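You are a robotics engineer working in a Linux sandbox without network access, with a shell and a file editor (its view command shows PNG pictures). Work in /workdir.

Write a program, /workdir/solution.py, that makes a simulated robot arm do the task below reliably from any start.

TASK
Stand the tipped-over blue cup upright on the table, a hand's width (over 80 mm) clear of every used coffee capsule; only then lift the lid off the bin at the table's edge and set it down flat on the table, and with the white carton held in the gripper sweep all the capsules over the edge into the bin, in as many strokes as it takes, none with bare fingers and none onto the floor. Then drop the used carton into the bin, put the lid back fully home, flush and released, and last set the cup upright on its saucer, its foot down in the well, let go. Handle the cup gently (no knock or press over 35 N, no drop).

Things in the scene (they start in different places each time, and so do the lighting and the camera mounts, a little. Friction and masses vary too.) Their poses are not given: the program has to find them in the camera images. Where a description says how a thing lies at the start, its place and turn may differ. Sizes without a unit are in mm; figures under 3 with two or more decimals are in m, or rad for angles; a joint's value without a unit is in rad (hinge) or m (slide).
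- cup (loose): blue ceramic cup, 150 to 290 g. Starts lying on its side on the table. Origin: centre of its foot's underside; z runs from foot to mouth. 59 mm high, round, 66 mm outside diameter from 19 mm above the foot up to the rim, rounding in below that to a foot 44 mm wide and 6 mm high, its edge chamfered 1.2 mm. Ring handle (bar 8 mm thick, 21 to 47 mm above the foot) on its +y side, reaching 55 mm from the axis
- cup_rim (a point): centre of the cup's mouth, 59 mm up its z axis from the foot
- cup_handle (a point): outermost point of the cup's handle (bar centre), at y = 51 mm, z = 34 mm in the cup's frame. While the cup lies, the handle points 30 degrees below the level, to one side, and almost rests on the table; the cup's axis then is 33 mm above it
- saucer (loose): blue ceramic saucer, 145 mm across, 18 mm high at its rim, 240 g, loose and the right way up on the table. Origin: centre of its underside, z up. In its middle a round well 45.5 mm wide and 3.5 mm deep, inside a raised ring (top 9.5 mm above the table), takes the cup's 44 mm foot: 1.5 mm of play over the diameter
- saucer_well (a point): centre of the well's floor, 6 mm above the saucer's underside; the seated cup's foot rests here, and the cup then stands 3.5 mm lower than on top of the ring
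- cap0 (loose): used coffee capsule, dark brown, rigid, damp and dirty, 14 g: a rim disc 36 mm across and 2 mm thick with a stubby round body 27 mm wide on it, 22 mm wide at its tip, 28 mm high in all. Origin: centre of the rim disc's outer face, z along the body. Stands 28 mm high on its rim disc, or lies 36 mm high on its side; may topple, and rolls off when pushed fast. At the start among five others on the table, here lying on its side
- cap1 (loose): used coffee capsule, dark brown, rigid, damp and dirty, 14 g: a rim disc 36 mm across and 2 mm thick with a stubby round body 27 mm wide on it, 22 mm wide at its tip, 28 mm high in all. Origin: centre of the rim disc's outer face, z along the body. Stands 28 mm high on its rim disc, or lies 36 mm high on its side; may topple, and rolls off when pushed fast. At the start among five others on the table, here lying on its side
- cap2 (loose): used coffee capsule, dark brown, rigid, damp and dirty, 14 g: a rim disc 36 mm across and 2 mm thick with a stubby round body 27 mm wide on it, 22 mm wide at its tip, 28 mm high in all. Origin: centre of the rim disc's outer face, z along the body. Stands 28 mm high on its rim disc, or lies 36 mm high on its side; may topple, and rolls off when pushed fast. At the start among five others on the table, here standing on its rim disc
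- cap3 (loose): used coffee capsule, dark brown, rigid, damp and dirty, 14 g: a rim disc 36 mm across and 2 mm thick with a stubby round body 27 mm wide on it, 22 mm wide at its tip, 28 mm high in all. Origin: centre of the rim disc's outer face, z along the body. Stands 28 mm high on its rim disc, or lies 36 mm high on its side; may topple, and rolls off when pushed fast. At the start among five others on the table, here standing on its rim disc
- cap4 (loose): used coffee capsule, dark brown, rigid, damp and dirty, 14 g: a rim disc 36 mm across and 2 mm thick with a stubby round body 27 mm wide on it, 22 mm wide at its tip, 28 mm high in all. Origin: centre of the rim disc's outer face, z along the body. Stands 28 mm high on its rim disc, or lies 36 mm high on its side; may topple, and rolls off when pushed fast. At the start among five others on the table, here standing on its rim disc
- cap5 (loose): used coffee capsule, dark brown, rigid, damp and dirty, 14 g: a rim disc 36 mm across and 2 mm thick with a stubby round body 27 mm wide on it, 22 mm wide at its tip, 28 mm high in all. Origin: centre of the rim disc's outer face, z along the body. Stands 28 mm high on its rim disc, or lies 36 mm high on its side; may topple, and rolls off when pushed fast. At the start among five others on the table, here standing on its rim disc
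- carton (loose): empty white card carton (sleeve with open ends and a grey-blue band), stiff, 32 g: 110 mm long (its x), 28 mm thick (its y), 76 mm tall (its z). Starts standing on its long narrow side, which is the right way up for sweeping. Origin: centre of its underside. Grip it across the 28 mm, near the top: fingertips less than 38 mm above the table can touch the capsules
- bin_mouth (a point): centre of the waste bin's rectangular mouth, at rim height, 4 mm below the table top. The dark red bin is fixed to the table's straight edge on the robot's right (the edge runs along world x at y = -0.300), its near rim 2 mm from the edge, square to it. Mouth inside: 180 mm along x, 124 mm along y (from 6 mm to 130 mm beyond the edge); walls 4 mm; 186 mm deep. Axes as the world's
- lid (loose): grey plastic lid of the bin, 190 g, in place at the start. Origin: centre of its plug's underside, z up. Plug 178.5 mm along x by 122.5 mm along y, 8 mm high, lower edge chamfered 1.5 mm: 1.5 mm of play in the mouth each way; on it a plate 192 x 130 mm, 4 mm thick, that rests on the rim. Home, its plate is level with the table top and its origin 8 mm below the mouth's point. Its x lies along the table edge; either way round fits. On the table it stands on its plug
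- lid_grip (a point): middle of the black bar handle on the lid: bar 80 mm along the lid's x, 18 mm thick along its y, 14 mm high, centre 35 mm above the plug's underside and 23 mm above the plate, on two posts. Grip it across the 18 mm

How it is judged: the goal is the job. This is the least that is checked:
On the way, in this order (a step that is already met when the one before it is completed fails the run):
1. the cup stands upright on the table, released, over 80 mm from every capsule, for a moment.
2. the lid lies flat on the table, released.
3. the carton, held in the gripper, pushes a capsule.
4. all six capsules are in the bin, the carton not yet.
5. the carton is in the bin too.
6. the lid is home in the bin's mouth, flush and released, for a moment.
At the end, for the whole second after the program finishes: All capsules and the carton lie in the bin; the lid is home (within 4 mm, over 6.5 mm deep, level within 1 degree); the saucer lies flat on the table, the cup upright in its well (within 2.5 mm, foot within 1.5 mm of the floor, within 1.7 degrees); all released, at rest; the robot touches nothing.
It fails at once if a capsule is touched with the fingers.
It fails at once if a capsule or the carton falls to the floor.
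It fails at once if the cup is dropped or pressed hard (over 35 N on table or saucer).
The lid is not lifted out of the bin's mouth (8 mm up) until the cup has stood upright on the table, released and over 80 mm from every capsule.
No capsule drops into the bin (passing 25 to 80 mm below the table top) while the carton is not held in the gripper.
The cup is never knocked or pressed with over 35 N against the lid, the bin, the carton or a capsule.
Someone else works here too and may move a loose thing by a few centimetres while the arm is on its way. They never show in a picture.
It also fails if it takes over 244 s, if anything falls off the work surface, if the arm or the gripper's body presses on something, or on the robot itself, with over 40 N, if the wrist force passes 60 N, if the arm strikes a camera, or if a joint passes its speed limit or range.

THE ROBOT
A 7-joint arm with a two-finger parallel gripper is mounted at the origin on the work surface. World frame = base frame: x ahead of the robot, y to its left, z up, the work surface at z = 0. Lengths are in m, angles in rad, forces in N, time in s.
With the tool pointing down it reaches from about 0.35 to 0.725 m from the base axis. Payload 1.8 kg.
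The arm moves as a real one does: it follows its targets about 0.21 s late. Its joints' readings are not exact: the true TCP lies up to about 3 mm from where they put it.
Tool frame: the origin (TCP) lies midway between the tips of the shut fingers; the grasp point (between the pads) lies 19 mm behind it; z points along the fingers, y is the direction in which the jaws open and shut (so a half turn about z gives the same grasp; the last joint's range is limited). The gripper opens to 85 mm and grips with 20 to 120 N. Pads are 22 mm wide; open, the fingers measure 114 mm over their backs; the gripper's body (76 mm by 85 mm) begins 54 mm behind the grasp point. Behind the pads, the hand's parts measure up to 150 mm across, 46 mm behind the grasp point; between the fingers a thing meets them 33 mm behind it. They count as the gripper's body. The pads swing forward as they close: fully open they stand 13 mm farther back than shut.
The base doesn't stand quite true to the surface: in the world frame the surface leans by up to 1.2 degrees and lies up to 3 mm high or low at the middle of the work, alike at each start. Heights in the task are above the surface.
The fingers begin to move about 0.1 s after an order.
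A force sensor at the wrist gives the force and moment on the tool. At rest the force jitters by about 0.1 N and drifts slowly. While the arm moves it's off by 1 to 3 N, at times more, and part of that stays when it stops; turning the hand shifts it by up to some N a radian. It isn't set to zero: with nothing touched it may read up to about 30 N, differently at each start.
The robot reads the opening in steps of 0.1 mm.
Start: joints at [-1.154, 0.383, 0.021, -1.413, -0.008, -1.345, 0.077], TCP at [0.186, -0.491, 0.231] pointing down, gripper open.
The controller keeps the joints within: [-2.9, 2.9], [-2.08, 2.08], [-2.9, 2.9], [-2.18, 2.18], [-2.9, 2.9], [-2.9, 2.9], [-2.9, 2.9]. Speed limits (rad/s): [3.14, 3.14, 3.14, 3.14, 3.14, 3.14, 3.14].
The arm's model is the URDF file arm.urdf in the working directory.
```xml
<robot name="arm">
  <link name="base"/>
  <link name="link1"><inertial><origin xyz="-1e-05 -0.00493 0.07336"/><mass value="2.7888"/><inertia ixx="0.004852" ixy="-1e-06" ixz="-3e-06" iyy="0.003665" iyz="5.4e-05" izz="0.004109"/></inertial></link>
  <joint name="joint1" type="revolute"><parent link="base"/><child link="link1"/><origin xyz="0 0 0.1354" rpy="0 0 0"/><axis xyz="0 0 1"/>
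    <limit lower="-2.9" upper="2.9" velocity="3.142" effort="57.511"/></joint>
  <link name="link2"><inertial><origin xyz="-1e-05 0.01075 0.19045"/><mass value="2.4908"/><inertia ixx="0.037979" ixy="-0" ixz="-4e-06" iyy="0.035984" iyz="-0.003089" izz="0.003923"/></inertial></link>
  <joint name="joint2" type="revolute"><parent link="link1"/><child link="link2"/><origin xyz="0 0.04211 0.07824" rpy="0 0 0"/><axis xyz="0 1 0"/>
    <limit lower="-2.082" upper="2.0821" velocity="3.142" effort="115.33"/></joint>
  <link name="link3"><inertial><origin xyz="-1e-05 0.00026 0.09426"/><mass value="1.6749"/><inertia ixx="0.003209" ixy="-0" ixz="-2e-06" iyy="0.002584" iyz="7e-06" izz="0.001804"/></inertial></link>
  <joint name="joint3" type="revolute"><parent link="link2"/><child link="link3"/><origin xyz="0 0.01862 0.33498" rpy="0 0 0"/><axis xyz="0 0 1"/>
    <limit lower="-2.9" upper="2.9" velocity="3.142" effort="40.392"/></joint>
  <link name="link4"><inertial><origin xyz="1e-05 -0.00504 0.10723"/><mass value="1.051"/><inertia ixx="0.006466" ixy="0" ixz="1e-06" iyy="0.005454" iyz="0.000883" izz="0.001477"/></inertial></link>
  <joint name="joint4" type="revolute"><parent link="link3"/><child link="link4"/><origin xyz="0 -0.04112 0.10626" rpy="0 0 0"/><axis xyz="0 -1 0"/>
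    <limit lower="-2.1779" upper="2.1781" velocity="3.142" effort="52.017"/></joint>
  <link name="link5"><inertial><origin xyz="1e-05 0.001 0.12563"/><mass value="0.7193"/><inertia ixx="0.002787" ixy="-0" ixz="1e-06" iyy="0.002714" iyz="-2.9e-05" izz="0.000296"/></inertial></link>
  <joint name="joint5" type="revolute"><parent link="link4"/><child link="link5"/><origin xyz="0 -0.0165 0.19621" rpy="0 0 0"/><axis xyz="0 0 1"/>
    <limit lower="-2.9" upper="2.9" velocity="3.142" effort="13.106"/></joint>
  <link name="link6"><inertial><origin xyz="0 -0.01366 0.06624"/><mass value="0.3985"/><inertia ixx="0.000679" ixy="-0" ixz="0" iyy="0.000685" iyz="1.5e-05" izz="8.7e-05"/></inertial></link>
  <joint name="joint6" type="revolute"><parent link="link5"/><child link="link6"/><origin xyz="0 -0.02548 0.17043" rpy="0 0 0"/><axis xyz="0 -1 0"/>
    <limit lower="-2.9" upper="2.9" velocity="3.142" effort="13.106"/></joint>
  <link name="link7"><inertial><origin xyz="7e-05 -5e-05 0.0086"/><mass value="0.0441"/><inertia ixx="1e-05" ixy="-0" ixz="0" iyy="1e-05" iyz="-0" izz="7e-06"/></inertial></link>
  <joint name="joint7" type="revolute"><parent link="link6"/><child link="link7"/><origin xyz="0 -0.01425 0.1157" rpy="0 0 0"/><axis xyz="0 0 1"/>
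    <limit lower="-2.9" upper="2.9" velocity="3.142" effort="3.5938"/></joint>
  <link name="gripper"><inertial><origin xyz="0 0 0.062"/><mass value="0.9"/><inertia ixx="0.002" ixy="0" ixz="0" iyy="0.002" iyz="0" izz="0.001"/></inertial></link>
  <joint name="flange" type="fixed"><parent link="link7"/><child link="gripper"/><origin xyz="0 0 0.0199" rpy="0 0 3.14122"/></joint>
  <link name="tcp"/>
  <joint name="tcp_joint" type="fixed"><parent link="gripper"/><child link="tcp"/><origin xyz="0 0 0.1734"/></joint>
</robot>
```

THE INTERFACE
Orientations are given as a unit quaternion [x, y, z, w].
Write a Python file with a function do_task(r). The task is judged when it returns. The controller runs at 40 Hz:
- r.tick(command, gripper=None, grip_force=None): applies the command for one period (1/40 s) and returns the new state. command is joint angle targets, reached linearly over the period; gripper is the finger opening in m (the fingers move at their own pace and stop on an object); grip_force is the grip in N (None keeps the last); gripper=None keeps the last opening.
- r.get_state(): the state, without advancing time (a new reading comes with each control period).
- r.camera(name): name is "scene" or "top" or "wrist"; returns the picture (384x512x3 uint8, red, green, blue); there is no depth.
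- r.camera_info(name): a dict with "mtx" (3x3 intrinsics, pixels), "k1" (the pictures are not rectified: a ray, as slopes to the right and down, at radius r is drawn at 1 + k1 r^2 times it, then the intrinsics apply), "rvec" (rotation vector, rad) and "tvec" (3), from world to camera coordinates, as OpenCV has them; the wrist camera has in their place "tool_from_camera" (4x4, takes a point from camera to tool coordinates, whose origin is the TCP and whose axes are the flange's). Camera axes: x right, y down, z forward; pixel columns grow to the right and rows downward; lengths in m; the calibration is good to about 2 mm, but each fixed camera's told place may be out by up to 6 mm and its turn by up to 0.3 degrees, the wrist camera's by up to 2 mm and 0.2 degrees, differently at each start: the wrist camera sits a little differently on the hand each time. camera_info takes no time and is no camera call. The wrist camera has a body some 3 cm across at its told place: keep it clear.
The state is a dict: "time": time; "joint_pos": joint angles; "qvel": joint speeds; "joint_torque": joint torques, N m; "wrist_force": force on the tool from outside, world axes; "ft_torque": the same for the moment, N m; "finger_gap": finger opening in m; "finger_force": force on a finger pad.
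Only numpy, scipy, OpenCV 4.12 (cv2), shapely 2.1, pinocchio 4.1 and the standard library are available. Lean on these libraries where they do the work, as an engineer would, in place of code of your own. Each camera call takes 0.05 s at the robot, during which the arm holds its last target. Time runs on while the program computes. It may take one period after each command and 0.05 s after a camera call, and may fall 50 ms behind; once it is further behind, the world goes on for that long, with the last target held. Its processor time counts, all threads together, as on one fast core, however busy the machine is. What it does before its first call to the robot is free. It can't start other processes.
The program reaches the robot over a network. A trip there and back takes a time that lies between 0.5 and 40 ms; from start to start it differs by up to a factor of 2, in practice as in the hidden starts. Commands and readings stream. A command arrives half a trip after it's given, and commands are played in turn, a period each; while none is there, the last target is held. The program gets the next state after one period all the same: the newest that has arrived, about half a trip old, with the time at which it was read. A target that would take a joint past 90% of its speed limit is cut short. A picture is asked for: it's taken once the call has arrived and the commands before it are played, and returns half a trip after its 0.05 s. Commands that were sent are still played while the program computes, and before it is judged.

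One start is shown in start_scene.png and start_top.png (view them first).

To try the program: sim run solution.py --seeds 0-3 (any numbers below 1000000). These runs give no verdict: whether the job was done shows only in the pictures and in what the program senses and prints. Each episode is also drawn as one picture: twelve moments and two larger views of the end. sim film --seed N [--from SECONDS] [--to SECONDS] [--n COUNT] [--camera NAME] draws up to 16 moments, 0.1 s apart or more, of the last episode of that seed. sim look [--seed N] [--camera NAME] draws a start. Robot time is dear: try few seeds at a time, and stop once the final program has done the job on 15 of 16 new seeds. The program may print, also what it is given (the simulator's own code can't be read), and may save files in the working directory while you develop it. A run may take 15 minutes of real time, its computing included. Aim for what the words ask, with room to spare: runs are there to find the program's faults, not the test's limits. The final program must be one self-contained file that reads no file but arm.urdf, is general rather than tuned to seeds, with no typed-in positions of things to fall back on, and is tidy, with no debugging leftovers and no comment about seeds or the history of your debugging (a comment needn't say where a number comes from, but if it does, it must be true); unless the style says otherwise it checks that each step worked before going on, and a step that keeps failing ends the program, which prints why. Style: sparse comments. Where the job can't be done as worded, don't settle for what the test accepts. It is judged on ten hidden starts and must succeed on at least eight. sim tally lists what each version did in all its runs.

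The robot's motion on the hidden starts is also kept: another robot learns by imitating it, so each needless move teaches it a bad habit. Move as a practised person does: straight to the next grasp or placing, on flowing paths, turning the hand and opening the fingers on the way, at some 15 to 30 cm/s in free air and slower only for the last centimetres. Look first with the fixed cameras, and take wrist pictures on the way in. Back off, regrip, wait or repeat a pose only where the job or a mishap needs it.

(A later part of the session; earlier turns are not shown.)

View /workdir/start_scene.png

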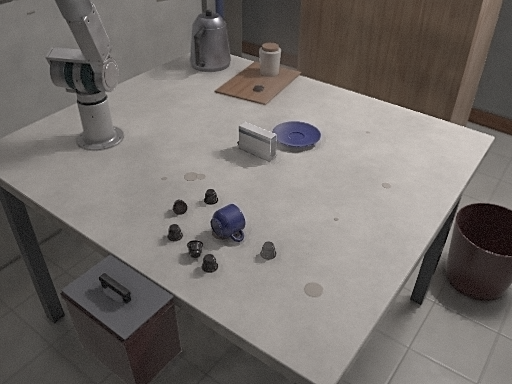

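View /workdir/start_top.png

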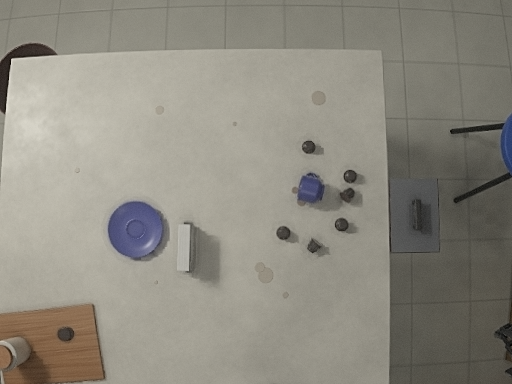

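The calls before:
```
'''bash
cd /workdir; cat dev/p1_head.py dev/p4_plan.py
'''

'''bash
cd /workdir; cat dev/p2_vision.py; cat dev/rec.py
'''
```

```text
"""Stand the cup up, sweep the capsules into the bin with the carton, close the bin, put the cup on its saucer.

Poses are 4x4 matrices in the table frame: the base frame tipped so that the table top is z = 0.
"""
from collections import deque, namedtuple
from functools import cached_property

import cv2
import numpy as np
import pinocchio as pin
import shapely

cv2.setNumThreads(1)

DT = 1 / 40
UP = np.array([0.0, 0.0, 1.0])
# Table top in the base frame, z = a x + b y + c, measured by touching it with the fingertips.
TABLE_PLANE = (-0.0090, 0.0144, 0.0033)
EDGE_Y = -0.300
REACH = (0.40, 0.715)

CUP_R, CUP_H, CUP_REACH, CUP_CLEARANCE = 0.033, 0.059, 0.055, 0.080
SAUCER_R, SAUCER_H, WELL_Z, RING_Z = 0.0725, 0.018, 0.006, 0.0095
CAPSULE_R, CAPSULE_COUNT = 0.018, 6
CARTON_L, CARTON_W, CARTON_H = 0.110, 0.028, 0.076
PLATE_L, PLATE_W, PLATE_Z = 0.192, 0.130, 0.012
BAR_L, BAR_W, BAR_H, BAR_Z = 0.080, 0.018, 0.014, 0.035
MOUTH_L, MOUTH_Y, LID_HOME_Z = 0.180, EDGE_Y - 0.068, -0.012


class Failure(Exception):
    """A step cannot be completed."""


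# ---------------------------------------------------------------- geometry

def shift(x=0.0, y=0.0, z=0.0):
    pose = np.eye(4)
    pose[:3, 3] = x, y, z
    return pose


def turn(x=0.0, y=0.0, z=0.0):
    pose = np.eye(4)
    pose[:3, :3] = pin.exp3(np.array([x, y, z], float))
    return pose


def flat(x, y, z=0.0, yaw=0.0):
    return shift(x, y, z) @ turn(z=yaw)


def hand_down(x, y, z, yaw):
    return flat(x, y, z, yaw) @ turn(x=np.pi)


def raised(pose, height):
    return shift(z=height) @ pose


def at_height(pose, z):
    return raised(pose, z - pose[2, 3])


def inv(pose):
    return np.linalg.inv(pose)


def apply(pose, points):
    return points @ pose[:3, :3].T + pose[:3, 3]


def yaw_of(pose):
    return np.arctan2(pose[1, 0], pose[0, 0])


def levelled(pose, z):
    return flat(*pose[:2, 3], z, yaw_of(pose))


def level_of(thing):
    """The height at which a thing stands: on the table or, beyond its edge, in the bin's mouth."""
    return LID_HOME_Z if thing[1, 3] < EDGE_Y else 0.0


def bearing(pose):
    return np.arctan2(pose[1, 3], pose[0, 3])


def nearest_turn(yaw, wanted, period=np.pi):
    return yaw + period * np.round((wanted - yaw) / period)


def distance(a, b):
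    return np.linalg.norm(a[:3, 3] - b[:3, 3])


def rotation_between(a, b):
    return pin.log3(b[:3, :3] @ a[:3, :3].T)


def angle_between(a, b):
    return np.linalg.norm(rotation_between(a, b))


def between(a, b, share):
    pose = turn(*share * rotation_between(a, b)) @ a
    pose[:3, 3] = a[:3, 3] + share * (b[:3, 3] - a[:3, 3])
    return pose


def box(xs, ys, zs):
    return np.array([(x, y, z) for x in xs for y in ys for z in zs], float)


def block(length, width, *heights):
    return box((-length / 2, length / 2), (-width / 2, width / 2), heights)


def lathe(profile, count=48):
    angles = np.linspace(0, 2 * np.pi, count, endpoint=False)
    return np.vstack([np.c_[r * np.cos(angles), r * np.sin(angles), np.full(count, z)] for r, z in profile])


BASE_FROM_TABLE = shift(z=TABLE_PLANE[2]) @ turn(x=TABLE_PLANE[1], y=-TABLE_PLANE[0])
TABLE_FROM_BASE = inv(BASE_FROM_TABLE)

# The glaze mirrors the table at the cup's flanks, so it looks 0.8 mm slimmer all round than it is.
CUP_BODY = lathe([(0.0208, 0), (0.022, 0.0012), (0.0275, 0.0100), (0.0308, 0.0145), (0.0322, 0.019), (0.0322, CUP_H)])
CUP_HANDLE = apply(shift(0, 0.038, 0.034) @ turn(y=np.pi / 2), lathe([(0.013, -0.004), (0.017, 0), (0.013, 0.004)], 12))
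SAUCER_RIM = lathe([(SAUCER_R, SAUCER_H - 0.001)], 90)
CAPSULE_RING = lathe([(CAPSULE_R, CAPSULE_R)], 8)
CARTON_TOP = block(CARTON_L, CARTON_W, CARTON_H)
CARTON_BODY = block(CARTON_L, CARTON_W, 0, CARTON_H)
LID_PLATE = block(PLATE_L, PLATE_W, PLATE_Z - 0.004, PLATE_Z)
LID_BAR = block(BAR_L - 0.001, BAR_W - 0.0005, BAR_Z - BAR_H / 2 + 0.002, BAR_Z + BAR_H / 2 - 0.002)


def lying_cup(x, y, yaw, side):
    """The cup with its middle over (x, y), its mouth towards yaw and its handle to the left (1) or right (-1)."""
    roll = np.radians(-30 if side > 0 else 210)
    return flat(x, y, CUP_R, yaw) @ turn(x=roll) @ turn(y=np.pi / 2) @ shift(z=-CUP_H / 2)


# ---------------------------------------------------------------- planning

# A carton stroke: heading off the -y direction, the middle of the pushing face at both ends, the capsules it moves.
Stroke = namedtuple("Stroke", "heading start end moved")
Obstacle = namedtuple("Obstacle", "shape height")
STEEPEST = np.radians(60)


def footprint(pose, points):
    return shapely.multipoints(apply(pose, points)[:, :2]).convex_hull


def reachable_grid(step=0.015):
    x, y = np.meshgrid(np.arange(0.1, REACH[1], step), np.arange(EDGE_Y + 0.1, REACH[1], step))
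    radius = np.hypot(x, y)
    return np.c_[x.ravel(), y.ravel()][((radius > REACH[0] + 0.005) & (radius < REACH[1])).ravel()]


def shortfall(shapes, obstacle, gap):
    gaps = shapely.distance(shapes, obstacle)
    return np.maximum(0, gap - gaps) + (gaps == 0)


def choose_lid_spot(home, sweep_zone, obstacles):
    """A free place for the lid, near the bin and out of the way of the strokes."""
    places, best = reachable_grid(0.02), []
    for yaw in np.radians([-50, -25, 0, 25, 50]):
        corners = apply(turn(z=yaw), block(PLATE_L, PLATE_W, 0))[[0, 1, 3, 2], :2]
        plates = shapely.polygons(places[:, None] + corners)
        crowding = shortfall(plates, sweep_zone, 0.01) + sum(shortfall(plates, o.shape, 0.035) for o in obstacles)
        on_table = places[:, 1] + corners[:, 1].min() > EDGE_Y + 0.03
        cost = np.linalg.norm(places - home[:2, 3], axis=1) + 0.04 * abs(yaw) + 30 * crowding + 10 * ~on_table
        best.append((cost.min(), flat(*places[cost.argmin()], 0, yaw)))
    return min(best, key=lambda b: b[0])[1]


def cup_spots(cup, saucer, capsules, sweep_zone, obstacles):
    """Free places for the cup, well clear of the capsules, the handiest first."""
    places = reachable_grid()
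    points = shapely.points(places)
    free = shapely.distance(points, capsules.shape) > CUP_REACH + CUP_CLEARANCE + 0.03
    free &= shapely.distance(points, sweep_zone) > 0.05
    for obstacle in obstacles:
        free &= shapely.distance(points, obstacle.shape) > (0.095 if obstacle.height > 0.05 else 0.075)
    places = places[free]
    cost = 2 * np.linalg.norm(places - cup[:2, 3], axis=1) + np.linalg.norm(places - saucer[:2, 3], axis=1)
    spots = []
    for place in places[np.argsort(cost)]:
        if all(np.linalg.norm(place - other) > 0.04 for other in spots):
            spots.append(place)
    return spots


# Spheres (x, y, z, radius) in the tool frame that wrap the open hand, the wrist and the camera.
HAND = np.array([(0, y, z, 0.02) for y, z in ((-0.046, -0.022), (0.046, -0.022), (-0.057, -0.062), (0.057, -0.062))]
                + [(0, 0, z, 0.045) for z in (-0.10, -0.135, -0.17, -0.21, -0.25)] + [(0.076, 0.006, -0.143, 0.024)])


def hand_clearance(pose, obstacles):
    centres = apply(pose, HAND[:, :3])
    points = shapely.points(centres[:, :2])
    return min(np.min(np.hypot(shapely.distance(points, o.shape), np.maximum(centres[:, 2] - o.height, 0)) - HAND[:, 3])
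               for o in obstacles)


def lying_grasp(cup, obstacles):
    """Across the cup from its mouth's side, leaning so that a quarter turn leaves the hand above the table."""
    axis = cup[:3, 2]
    middle = apply(cup, UP * 0.040)
    frame = hand_down(*middle, np.arctan2(-axis[1], -axis[0]))
    roll = np.radians(7) * -np.sign(frame[:3, 1] @ cup[:3, 1])
    grasps = [frame @ turn(x=roll) @ turn(y=np.radians(lean)) @ shift(z=0.015) for lean in (40, 35, 30)]
    return next((g for g in grasps if hand_clearance(g, obstacles) > 0.025), grasps[-1])


def spread_out(offsets):
    """Where capsules at these offsets along the carton (ascending) end up once they have jostled into one row."""
    offsets = list(offsets)
    for _ in range(6):
        for i in range(len(offsets) - 1):
            overlap = max(0.0, offsets[i] + 2 * CAPSULE_R - offsets[i + 1]) / 2
            offsets[i] -= overlap
            offsets[i + 1] += overlap
    return offsets


def lanes(capsules, heading):
    """The ways of setting the carton down behind up to three capsules: (lane, face position, indices, offsets)."""
    places = np.array([c.place for c in capsules])
    across = (places @ (np.cos(heading), np.sin(heading))).tolist()
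    along = (places @ (np.sin(heading), -np.cos(heading))).tolist()
    order = sorted(range(len(capsules)), key=lambda i: -along[i])
    for lane in np.arange(min(across) - 0.036, max(across) + 0.04, 0.006).tolist():
        swath = [i for i in order if abs(across[i] - lane) < CARTON_L / 2 + CAPSULE_R + 0.008]
        for count in range(1, min(3, len(swath)) + 1):
            face = along[swath[count - 1]] - CAPSULE_R - 0.014
            if count == len(swath) or along[swath[count]] < face - CARTON_W - CAPSULE_R - 0.012:
                moved = sorted(swath[:count], key=lambda i: across[i])
                yield lane, face, moved, [across[i] - lane for i in moved]


def rate_stroke(heading, lane, offsets, lying, mouth_x):
    """The worth of pushing capsules over the edge along a lane, and where the face has to stop. None if unsafe.

    A lying capsule rolls along the face as it is pushed, so it needs the middle of both carton and mouth.
    """
    sin, cos = float(np.sin(heading)), float(np.cos(heading))
    row = spread_out(offsets)
    stop = (max((lane + s) * sin for s in (row[0] - 0.015, row[-1] + 0.015)) - EDGE_Y + 0.012) / cos
    worth = -0.3 * heading ** 2
    for first, s, rolls in zip(offsets, row, lying):
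        aim = (lane + s - sin * (EDGE_Y - 0.005)) / cos - mouth_x
        if abs(aim) > MOUTH_L / 2 - 0.032:
            return None
        off_centre = max(abs(first), abs(s))
        if rolls:
            overshoot = abs(aim) + 0.055 / cos - MOUTH_L / 2
            worth += 1 - 0.7 * (off_centre / 0.022) ** 2 - 0.4 * (aim / 0.025) ** 2 - 40 * max(overshoot, 0)
        else:
            worth += (1 if off_centre < 0.041 else -1.5) - 0.2 * (s / 0.04) ** 2 - 0.2 * (aim / 0.058) ** 2
    return (worth, stop) if min(map(abs, row)) < 0.041 else None


def rate_gathering(heading, lane, face, offsets, mouth_x):
    """The same for a stroke along the edge that brings a single capsule in front of the bin."""
    sin, cos = np.sin(heading), np.cos(heading)
    across = lane + offsets[0]
    along = (mouth_x - across * cos) / sin
    if len(offsets) > 1 or abs(offsets[0]) > 0.036 or along < face + 0.06:
        return None
    room = across * sin - along * cos - EDGE_Y
    return (-1.5 - 20 * abs(offsets[0]) - 20 * abs(room - 0.1), along - CAPSULE_R) if room > 0.03 else None


def plan_stroke(capsules, mouth_x, obstacles):
    """The stroke that delivers most capsules safely; failing that, one that gathers a stray."""
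    options = []
    for heading in np.radians([*range(-55, 56, 5), -115, -100, -85, -70, 70, 85, 100, 115]).tolist():
        for lane, face, moved, offsets in lanes(capsules, heading):
            if abs(heading) < STEEPEST:
                rating = rate_stroke(heading, lane, offsets, [capsules[i].lying for i in moved], mouth_x)
            else:
                rating = rate_gathering(heading, lane, face, offsets, mouth_x)
            if rating:
                options.append((*rating, heading, lane, face, moved))
    for _, stop, heading, lane, face, moved in sorted(options, key=lambda o: -o[0]):
        frame = turn(z=heading)
        start, end = apply(frame, np.array([(lane, -face, 0), (lane, -stop, 0)]))[:, :2]
        swept = footprint(frame, box(lane + np.array([-0.063, 0.063]), (CARTON_W - face, -stop), (0,)))
        if (all(REACH[0] - 0.01 < np.linalg.norm(p) < REACH[1] + 0.04 for p in (start, end))
                and all(swept.distance(o.shape) > 0.012 for o in obstacles)):
            return Stroke(heading, start, end, moved)
    raise Failure("no safe stroke reaches the remaining capsules")
```

```text
# ---------------------------------------------------------------- vision

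class Lens:
    """Turns a camera's pictures into those of an ideal pinhole camera."""
    SIZE = (560, 420)

    def __init__(self, info):
        self.matrix = np.array(info["mtx"], float)
        self.matrix[:2, 2] += 24, 18
        self.maps = cv2.initUndistortRectifyMap(np.array(info["mtx"], float), np.array([info["k1"], 0, 0, 0]),
                                                None, self.matrix, self.SIZE, cv2.CV_32FC1)
        u, v = self.maps
        self.valid = ((u > 3) & (u < 508) & (v > 3) & (v < 380)).astype(np.uint8)

    def view(self, picture, camera_pose, tool):
        image = cv2.remap(picture, *self.maps, cv2.INTER_LINEAR, borderMode=cv2.BORDER_REPLICATE)
        return View(image, self.matrix @ inv(camera_pose)[:3], self.valid.copy(), tool)


class View:
    """A picture, its projection matrix, the mask of pixels that nothing known covers, and the tool's pose then."""

    def __init__(self, image, projection, clear, tool):
        self.image, self.projection, self.clear, self.tool = image, projection, clear, tool

    @cached_property
    def rgb(self):
        return [c.astype(np.float32) for c in cv2.split(self.image)]

    @cached_property
    def grey(self):
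        return sum(self.rgb) / 3

    @cached_property
    def blue(self):
        red, green, blue = self.rgb
        return blue - (red + green) / 2

    @cached_property
    def glaze(self):
        """High where the picture is blue or dark: even across the cup, whether lit or shaded."""
        return self.blue - 0.5 * self.grey

    @cached_property
    def blue_mask(self):
        grey, blue = self.grey[::8, ::8], self.blue[::8, ::8]
        bright = grey >= np.percentile(grey, 75)
        tint = np.median(blue[bright] / (grey[bright] + 1))
        return (self.blue > (0.14 + tint) * cv2.blur(self.grey, (3, 3)) + 6).astype(np.uint8) & self.clear

    def project(self, points):
        h = points @ self.projection[:, :3].T + self.projection[:, 3]
        return h[..., :2] / np.maximum(h[..., 2:], 1e-3)

    def scale(self, point):
        """Pixels per metre at a point."""
        return np.linalg.norm(self.project(point + 0.001 * np.eye(3)) - self.project(point)) / np.sqrt(2) / 0.001

    def shows(self, points):
        pixels = self.project(points)[None].astype(np.float32)
        return cv2.remap(self.clear, pixels, None, cv2.INTER_NEAREST).all()

    def homography(self, plane):
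        return (self.projection @ plane)[:, [0, 1, 3]]

    def on_level(self, pixel, z):
        h = np.linalg.solve(self.homography(shift(z=z)), np.r_[pixel, 1])
        return h[:2] / h[2]

    def cover(self, points, margin=4):
        hull = cv2.convexHull(np.clip(self.project(points), -5000, 5000).astype(np.int32))
        cv2.fillConvexPoly(self.clear, hull, 0)
        cv2.polylines(self.clear, [hull], True, 0, 2 * margin)

    def from_above(self, channel, plane, half, step):
        """Resample a channel on a square grid, `half` cells each way from the origin of the plane."""
        grid = np.array([[step, 0, -half * step], [0, step, -half * step], [0, 0, 1]])
        return cv2.warpPerspective(channel, self.homography(plane) @ grid, (2 * half + 1,) * 2,
                                   flags=cv2.INTER_LINEAR | cv2.WARP_INVERSE_MAP)

    def outline(self, points, spacing=4):
        """Evenly spaced points on the silhouette of a convex part, with their outward normals in the picture."""
        pixels = self.project(points)
        ring = cv2.convexHull(pixels.astype(np.float32), returnPoints=False)[:, 0]
        ring = np.r_[ring, ring[0]]
        sides = np.diff(pixels[ring], axis=0)
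        lengths = np.linalg.norm(sides, axis=1) + 1e-9
        ends = np.cumsum(lengths)
        along = np.linspace(0, ends[-1], int(np.clip(ends[-1] / spacing, 8, 200)), endpoint=False)
        i = np.searchsorted(ends, along, side="right")
        share = (1 - (ends[i] - along) / lengths[i])[:, None]
        normals = sides[i][:, ::-1] * (1, -1) / lengths[i, None]
        return points[ring[i]] * (1 - share) + points[ring[i + 1]] * share, normals


# A convex part, the channel in which its outline shows, and whether it is brighter (1), darker (-1) or preferably
# brighter (0) than what is around it.
Part = namedtuple("Part", "points channel sign")
CUP_PARTS = [Part(CUP_BODY, "glaze", 1)]
SAUCER_PARTS = [Part(SAUCER_RIM, "blue", 1)]
CARTON_PARTS = [Part(CARTON_TOP, "grey", 0)]
LID_PARTS = [Part(LID_PLATE, "grey", 0), Part(LID_BAR, "grey", -1)]


def find_edges(view, part, pose, span):
    """A part's outline: points, normals, pixels from each point to the edge, edge found or not, in view or not."""
    points, normals = view.outline(apply(pose, part.points))
    offsets = 0.5 * np.arange(-round(2 * span) - 3, round(2 * span) + 4)
    samples = (view.project(points)[:, None] + offsets[:, None] * normals[:, None]).astype(np.float32)
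    seen = cv2.remap(view.clear, samples, None, cv2.INTER_NEAREST).all(axis=1)
    profile = cv2.remap(getattr(view, part.channel), samples, None, cv2.INTER_LINEAR)
    step = cv2.blur(profile[:, :-4] - profile[:, 4:], (1, 3))
    drop = step * part.sign if part.sign else np.maximum(step, -0.4 * step)
    offsets, rows = offsets[2:-2], np.arange(len(points))
    best = np.argmax((drop * np.exp(-0.5 * (offsets / span) ** 2))[:, 1:-1], axis=1) + 1
    before, peak, after = (drop[rows, best + k] for k in (-1, 0, 1))
    fine = np.clip(0.5 * (before - after) / np.minimum(before - 2 * peak + after, -1e-6), -1, 1)
    return points, normals, offsets[best] + 0.5 * fine, seen & (peak > 0) & (np.abs(step[rows, best]) > 3.5), seen


def find_all_edges(view, parts, pose, span):
    return map(np.concatenate, zip(*(find_edges(view, part, pose, span) for part in parts)))


def outline_match(view, parts, pose):
    """The share of the visible outline that lies on edges, averaged over its two main directions."""
    _, normals, error, strong, seen = find_all_edges(view, parts, pose, 5)
    facing = (normals @ np.linalg.eigh(normals.T @ normals)[1]) ** 2
    return np.mean((strong & (np.abs(error) < 1.8)) @ facing / np.maximum(seen @ facing, 0.4 * facing.sum(0)))


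def fit_outline(view, parts, pose, height_sigma=0.002, yaw_sigma=0.2, spans=(16, 8, 4, 2.5)):
    """Slide and turn a pose until the parts' outlines lie on edges. Returns it and how well it then matches."""
    prior = np.diag(np.array([0.05, 0.05, height_sigma, yaw_sigma]) ** -2.0)
    total = np.zeros(4)
    for span in spans:
        points, normals, error, strong, _ = find_all_edges(view, parts, pose, span)
        if strong.sum() < 12:
            return pose, 0.0
        centre = pose[:3, 3]
        motions = [*np.eye(3), np.cross(UP, points - centre)]
        pixels = view.project(points)
        jacobian = np.stack([((view.project(points + 1e-5 * m) - pixels) * normals).sum(1) for m in motions], 1) / 1e-5
        step = np.zeros(4)
        for scale in np.maximum(span * np.array([1, 0.5, 0.3, 0.2]), 1.0):
            weighted = jacobian.T * strong / (1 + ((error - jacobian @ step) / scale) ** 2) ** 2
            step = np.linalg.solve(weighted @ jacobian + prior, weighted @ error - prior @ total)
        total += step
        pose = shift(*centre + step[:3]) @ turn(z=step[3]) @ shift(*-centre) @ pose
    return pose, outline_match(view, parts, pose)


def rectangle_score(view, plane, half, step, length, width, sign):
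    """For each grid cell, how well a rectangle centred there is backed by edges (at most 1)."""
    a, b = round(length / 2 / step), round(width / 2 / step)
    pad = a + 1
    grey = np.log(view.from_above(view.grey, plane, half + pad, step) + 10)
    clear = view.from_above(view.clear, plane, half + pad, step)
    slopes = [np.tanh(cv2.Sobel(grey, cv2.CV_32F, *order)) * clear for order in ((1, 0), (0, 1))]
    ends, sides = cv2.blur(slopes[0], (1, 2 * b - 1)), cv2.blur(slopes[1], (2 * a - 1, 1))

    def at(image, dx, dy):
        return image[pad + dy:pad + dy + 2 * half + 1, pad + dx:pad + dx + 2 * half + 1]

    edges = [at(ends, -a, 0), -at(ends, a, 0), at(sides, 0, -b), -at(sides, 0, b)]
    edges = [e * sign if sign else np.maximum(e, -0.7 * e) for e in edges]
    return 0.2 * (edges[0] + edges[1]) + 0.3 * (edges[2] + edges[3])


def search_rectangles(view, rectangles, guess, radius, turns, step=0.002):
    """Level poses near a guess that explain (length, width, height, sign) rectangles, best first."""
    half, found = round(radius / step), []
    for angle in turns:
        plane = guess @ turn(z=angle)
        score = sum(rectangle_score(view, raised(plane, z), half, step, length, width, sign)
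                    for length, width, z, sign in rectangles) / len(rectangles)
        _, peak, _, (u, v) = cv2.minMaxLoc(score)
        found.append((peak, plane @ shift((u - half) * step, (v - half) * step)))
    return [pose for _, pose in sorted(found, key=lambda f: -f[0])]


def track(view, parts, rectangles, guess):
    """Refine a guess; if the thing is not clearly there, search the surroundings. None if it is not found."""
    guess = levelled(guess, level_of(guess))
    pose, match = fit_outline(view, parts, guess, spans=(8, 4, 2.5))
    if match < 0.88 or np.linalg.norm(pose[:2, 3] - guess[:2, 3]) > 0.004:
        turns = [0.0] if level_of(guess) else np.radians(np.arange(-24, 25, 4))
        starts = search_rectangles(view, rectangles, guess, 0.056, turns)
        fits = [fit_outline(view, parts, start, spans=(8, 4, 2.5)) for start in starts[:2]]
        pose, match = max((pose, match - 0.1), *fits, key=lambda f: f[1])
    return pose if match > 0.55 else None


CARTON_RECTANGLES = [(CARTON_L, CARTON_W, CARTON_H, 0)]
LID_RECTANGLES = [(PLATE_L, PLATE_W, PLATE_Z, 0), (BAR_L, BAR_W, BAR_Z, -1)]


def track_carton(view, guess):
    return track(view, CARTON_PARTS, CARTON_RECTANGLES, guess)


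def track_saucer(view, guess):
    return locate_saucer(view, guess[:2, 3])


def track_lying_cup(view, guess):
    yaw = np.arctan2(guess[1, 2], guess[0, 2])
    side = np.sign(np.cross(guess[:3, 2], guess[:3, 1])[2])
    shapes = [lying_cup(0, 0, yaw + change, side) for change in np.radians([-24, -12, 0, 12, 24])]
    shapes += [lying_cup(0, 0, yaw + change, s) for change, s in ((0, -side), (np.pi, side), (np.pi, -side))]
    return locate_cup([view], shapes, apply(guess, UP * CUP_H / 2)[:2])


def track_standing_cup(view, guess):
    shapes = [turn(z=yaw_of(guess) + change) for change in np.radians([-30, -15, 0, 15, 30])]
    return locate_cup([view], shapes, guess[:2, 3])


def track_lid(view, guess):
    return track(view, LID_PARTS, LID_RECTANGLES, guess)


def find_carton(top):
    middle = flat(np.mean(REACH), EDGE_Y + 0.4)
    starts = search_rectangles(top, [(CARTON_L, CARTON_W, CARTON_H, 1)], middle, 0.32,
                               np.radians(np.arange(0, 180, 5)), 0.0028)
    pose, match = fit_outline(top, CARTON_PARTS, starts[0], spans=(2.5, 2.5))
    return pose if match > 0.5 else None


def edge_error(top):
    """How far in y the top camera misplaces the table's edge."""
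    step, half = 0.001, 200
    profile = np.median(top.from_above(top.grey, shift(np.mean(REACH), EDGE_Y), half, step), axis=1)
    rise = (profile[4:] - profile[:-4])[half - 27:half + 24]
    return step * (np.argmax(rise) - 25)


def find_lid_on_bin(top):
    step, half = 0.002, 140
    plane = flat(np.mean(REACH), MOUTH_Y, LID_HOME_Z)
    score = sum(rectangle_score(top, raised(plane, z), half, step, length, width, sign)
                for length, width, z, sign in LID_RECTANGLES)
    start = plane @ shift((np.argmax(score[half - 1:half + 2].max(axis=0)) - half) * step)
    pose, match = fit_outline(top, LID_PARTS, start, 1e-4, 1e-3, (2.5, 2.5))
    return flat(pose[0, 3], MOUTH_Y, LID_HOME_Z) if match > 0.3 else None


def blue_blobs(view, z):
    """Blue patches over the table within reach, as (place at height z, area in m2, mask)."""
    _, labels, stats, centres = cv2.connectedComponentsWithStats(view.blue_mask)
    blobs = []
    for i in np.flatnonzero(stats[1:, cv2.CC_STAT_AREA] > 120) + 1:
        place, right, below = (view.on_level(centres[i] + d, z) for d in ((0, 0), (1, 0), (0, 1)))
        area = stats[i, cv2.CC_STAT_AREA] * abs(np.linalg.det([right - place, below - place]))
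        if place[1] > EDGE_Y and np.linalg.norm(place) < 0.85:
            blobs.append((place, area, (labels == i).astype(np.uint8)))
    return blobs


def nearest_blob(view, z, place, areas):
    blobs = [b for b in blue_blobs(view, z) if areas[0] < b[1] < areas[1]]
    if place is not None:
        blobs = [b for b in blobs if np.linalg.norm(b[0] - place) < 0.1]
    return min(blobs, key=lambda b: -b[1] if place is None else np.linalg.norm(b[0] - place), default=None)


def match_cup(view, poses):
    """For each pose, how well the cup's silhouette matches the picture nearby, and the offset (m) at which it does."""
    middle = apply(poses[0], UP * CUP_H / 2)
    pixel = view.project(middle)
    zoom, half, play = 1 / (0.002 * view.scale(middle)), 32, 8
    crop = np.c_[zoom * np.eye(2), half + play - zoom * pixel]
    patch = cv2.warpAffine(view.glaze, crop, (2 * (half + play) + 1,) * 2, borderMode=cv2.BORDER_REPLICATE)
    table, cup = np.percentile(patch, (25, 93))
    patch = cv2.GaussianBlur(np.clip((patch - table) / (cup - table + 1), 0.45, 0.75).astype(np.float32), (5, 5), 0.8)
    scores, offsets = [], []
    for pose in poses:
        drawn = np.zeros((4 * half + 2,) * 2, np.uint8)
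        for part in (CUP_BODY[::2], CUP_HANDLE):
            corners = 2 * (zoom * (view.project(apply(pose, part)) - pixel) + half) + 0.5
            cv2.fillConvexPoly(drawn, cv2.convexHull(np.round(corners).astype(np.int32)), 255)
        drawn = cv2.resize(drawn, None, fx=0.5, fy=0.5, interpolation=cv2.INTER_AREA).astype(np.float32)
        match = cv2.matchTemplate(patch, cv2.GaussianBlur(drawn, (5, 5), 0.8), cv2.TM_CCOEFF_NORMED)
        _, peak, _, cell = cv2.minMaxLoc(cv2.resize(match, None, fx=3, fy=3, interpolation=cv2.INTER_LANCZOS4))
        scores.append(peak)
        offsets.append(view.on_level(pixel + ((np.array(cell) - 1) / 3 - play) / zoom, middle[2]) - middle[:2])
    return np.array(scores), offsets


def locate_cup(views, shapes, place=None):
    """Pick the best of the cup's possible poses (given about the origin) and fit it in the first view."""
    blob = nearest_blob(views[0], CUP_H / 2, place, (0.002, 0.009))
    if blob is None and place is None:
        return None
    poses = [shift(*(place if blob is None else blob[0])) @ shape for shape in shapes]
    matches = [match_cup(view, poses) for view in views]
    best = np.argmin(sum(np.log(1.005 - scores) / rank for rank, (scores, _) in enumerate(matches, 1)))
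    pose = shift(*matches[0][1][best]) @ poses[best]
    upright = pose[2, 2] > 0.5
    span = max(2.5, 0.005 * views[0].scale(pose[:3, 3]))
    pose, match = fit_outline(views[0], CUP_PARTS, pose, 0.001, 1e-4 if upright else 0.2, (span, span, 2.5))
    return pose if match > 0.4 else None


def locate_saucer(view, place=None):
    blob = nearest_blob(view, SAUCER_H, place, (0.009 if place is None else 0.003, 0.022))
    if blob is None:
        return None
    contour = max(cv2.findContours(blob[2], cv2.RETR_EXTERNAL, cv2.CHAIN_APPROX_NONE)[0], key=len)[:, 0]
    inside = cv2.erode(view.clear, np.ones((7, 7), np.uint8))
    contour = contour[inside[contour[:, 1], contour[:, 0]] > 0]
    if len(contour) < 60:
        return None
    rim = cv2.perspectiveTransform(contour[None].astype(float), np.linalg.inv(view.homography(shift(z=SAUCER_H))))[0]
    centre = np.linalg.lstsq(np.c_[2 * rim, np.ones(len(rim))], (rim ** 2).sum(1), rcond=None)[0][:2]
    pose, match = fit_outline(view, SAUCER_PARTS, shift(*centre), 0.002, 1e-4, (6, 4, 2.5))
    return pose if match > 0.6 else None


def disc(radius):
    size = int(radius)
    return (np.hypot(*np.mgrid[-size:size + 1, -size:size + 1]) <= radius).astype(np.uint8)


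# Shade is the brightness as a share of the table's.
Capsule = namedtuple("Capsule", "place lying shade")


def out_of_round(view, place):
    """How far (m) the outline of a dark patch strays from a circle."""
    rays, radii = lathe([(1, 0)], 32), np.arange(0.008, 0.025, 0.0005)
    samples = view.project(np.r_[place, 0.006] + rays[:, None] * radii[:, None]).astype(np.float32)
    profile = np.log(cv2.remap(view.grey, samples, None, cv2.INTER_LINEAR) + 5)
    edge = radii[3 + np.argmax(profile[:, 6:] - profile[:, :-6], axis=1)]
    circle = rays + UP
    return np.percentile(np.abs(edge - circle @ np.linalg.lstsq(circle, edge, rcond=None)[0]), 70)


def find_capsules(view, centre, radius):
    """Capsule-sized dark patches in a square about a centre, darkest first. Any that is not round counts as lying."""
    step = 0.002
    half = round(radius / step)
    plane = shift(*centre, 0.012)
    red = view.from_above(view.rgb[0], plane, half, step)  # coffee stains are faintest in red
    usable = view.from_above(view.clear & (1 - cv2.dilate(view.blue_mask, disc(2))), plane, half, step) > 0
    usable[centre[1] + step * np.arange(-half, half + 1) < EDGE_Y + 0.003] = False
    table = cv2.morphologyEx(np.where(usable, cv2.blur(red, (3, 3)), 0), cv2.MORPH_CLOSE, np.ones((35, 35), np.uint8))
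    ratio = np.clip(red / np.maximum(table, 1), 0.3, 1)
    kernel = disc(7).astype(np.float32)
    total, seen = (cv2.filter2D(image.astype(np.float32), -1, kernel / kernel.sum(), borderType=cv2.BORDER_CONSTANT)
                   for image in (usable * ratio, usable))
    shade = cv2.GaussianBlur(np.where(seen > 0.2, total / np.maximum(seen, 0.2) + 0.05 * (1 - seen), 1), (5, 5), 0)
    found = []
    while len(found) < 2 * CAPSULE_COUNT:
        darkest, _, (u, v), _ = cv2.minMaxLoc(shade)
        if darkest > 0.72:
            break
        place = centre + step * (np.array([u, v]) - half)
        found.append(Capsule(place, out_of_round(view, place) > 0.0011, darkest))
        cv2.circle(shade, (u, v), round(0.027 / step), 1, -1)
    return found


def find_clutter(top):
    """Outlines of the dark or coloured things on the table; small faint patches are stains."""
    step, half = 0.008, 65
    plane = shift(np.mean(REACH) - 0.15, EDGE_Y + 0.02 + half * step)
    red, green, blue = (top.from_above(c, plane, half, step) for c in top.rgb)
    grey = (red + green + blue) / 3
    tint = (red - blue) / (grey + 1)
    tint = np.abs(tint - np.median(tint))
    glaring, coloured = (tint > 0.45) | (grey < 0.4 * np.median(grey)), tint > 0.18
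    odd = sum(cv2.morphologyEx(mask * top.from_above(top.clear, plane, half, step), cv2.MORPH_OPEN, disc(size))
              for mask, size in ((glaring, 1.5), (coloured, 5.5)))
    contours = cv2.findContours(odd, cv2.RETR_EXTERNAL, cv2.CHAIN_APPROX_SIMPLE)[0]
    return [shapely.multipoints(plane[:2, 3] + step * (c[:, 0] - half)).convex_hull for c in contours]



# ---- development recorder
import pickle as _pk, time as _tm, traceback as _tb
np.set_printoptions(linewidth=220,precision=1,suppress=True)
_task=do_task;SNAP=False
_R=dict(ticks=[],views=[],ev=[])
def _f(p):
    if p is None: return "None"
    if isinstance(p,np.ndarray) and p.shape==(4,4): return f"{p[:3,3]*1000} {np.degrees(yaw_of(p)):.1f}"
    if isinstance(p,Stroke): return f"h={np.degrees(p.heading):.0f} {p.start*1000} {p.end*1000} {[int(i) for i in p.moved]}"
    if isinstance(p,list) and p and isinstance(p[0],Capsule): return " ".join(f"{c.place[0]*1e3:.0f},{c.place[1]*1e3:.0f}{'L' if c.lying else ''}/{c.shade*100:.0f}" for c in p)
    if isinstance(p,list) and p: return _f(p[0])
    if isinstance(p,np.ndarray): return str((p*1000).round().astype(int).tolist())
    if isinstance(p,float): return f"{p*1000:.2f}"
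    return str(p)
class _Rob:
    def __init__(s,r): s.r=r;s.t=0
    def __getattr__(s,n): return getattr(s.r,n)
    def tick(s,q,g=None,f=None):
        st=s.r.tick(q,g,f);s.t=st["time"];_R["ticks"].append((q,st));return st
def do_task(r):
    rob=_Rob(r);G=globals();last={}
    def say(*a): _R["ev"].append((rob.t,len(_R["views"])-1," ".join(map(str,a))))
    def wrap(o,n,extra=None):
        f=o[n] if isinstance(o,dict) else getattr(o,n)
        def g(*a,**k):
            t=_tm.process_time();x=f(*a,**k);say(n,_f(x),f"({(_tm.process_time()-t)*1e3:.0f}ms)",extra(a,x) if extra else "");return x
        if isinstance(o,dict):o[n]=g
        else:setattr(o,n,g)
    ff=G["fit_outline"]
    def fo(view,parts,*a,**k):
        x=ff(view,parts,*a,**k);last["m"]=round(float(x[1]),2);_R["views"][view.i]["fits"].append(([p.points for p in parts],x[0]));return x
    G["fit_outline"]=fo
    for n in("locate_cup","locate_saucer","track_lid","track_carton","find_carton","find_lid_on_bin"):wrap(G,n,lambda a,x:f"m={last.get('m')}")
    for n in("find_capsules","plan_stroke","choose_lid_spot"):wrap(G,n)
    wrap(Job,"plan_standing");wrap(G,"measure_in_hand",lambda a,x:f"m={last.get('m')}")
    wrap(Arm,"touch_down",lambda a,x:f"dF={a[0].forces[-1]-a[0].forces[0]}");wrap(Arm,"finish_grip",lambda a,x:f"gap={a[0].state['finger_gap']*1000:.1f} f={a[0].state['finger_force']:.0f}")
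    lk=Arm.look
    def look(s,n,**k):
        v=lk(s,n,**k);v.i=len(_R["views"]);_R["views"].append(dict(name=n,image=v.image,P=v.projection,clear=v.clear,tool=v.tool,t=s.state["time"],fits=[]));return v
    Arm.look=look
    if SNAP:
        st=Arm.step;cnt=[0]
        def step(s):
            st(s);cnt[0]+=1
            if s.holds(CARTON_W) and s.opening==0 and s.pose[2,3]<.058 and cnt[0]%14==0:
                v=lk(s,"scene",masked=False);_R.setdefault("snaps",[]).append((s.state["time"],v.image,v.projection,v.tool))
        Arm.step=step
    try:_task(rob)
    except Exception:print(_tb.format_exc())
    name=f"data/run_{_R['views'][0]['P'][0,3]:.3f}.pkl";print(name)
    for t,i,e in _R["ev"]:print(f"{t:6.1f} v{i} {_R['views'][i]['name'][0]} {e}")
    _pk.dump(_R,open(name,"wb"))
```

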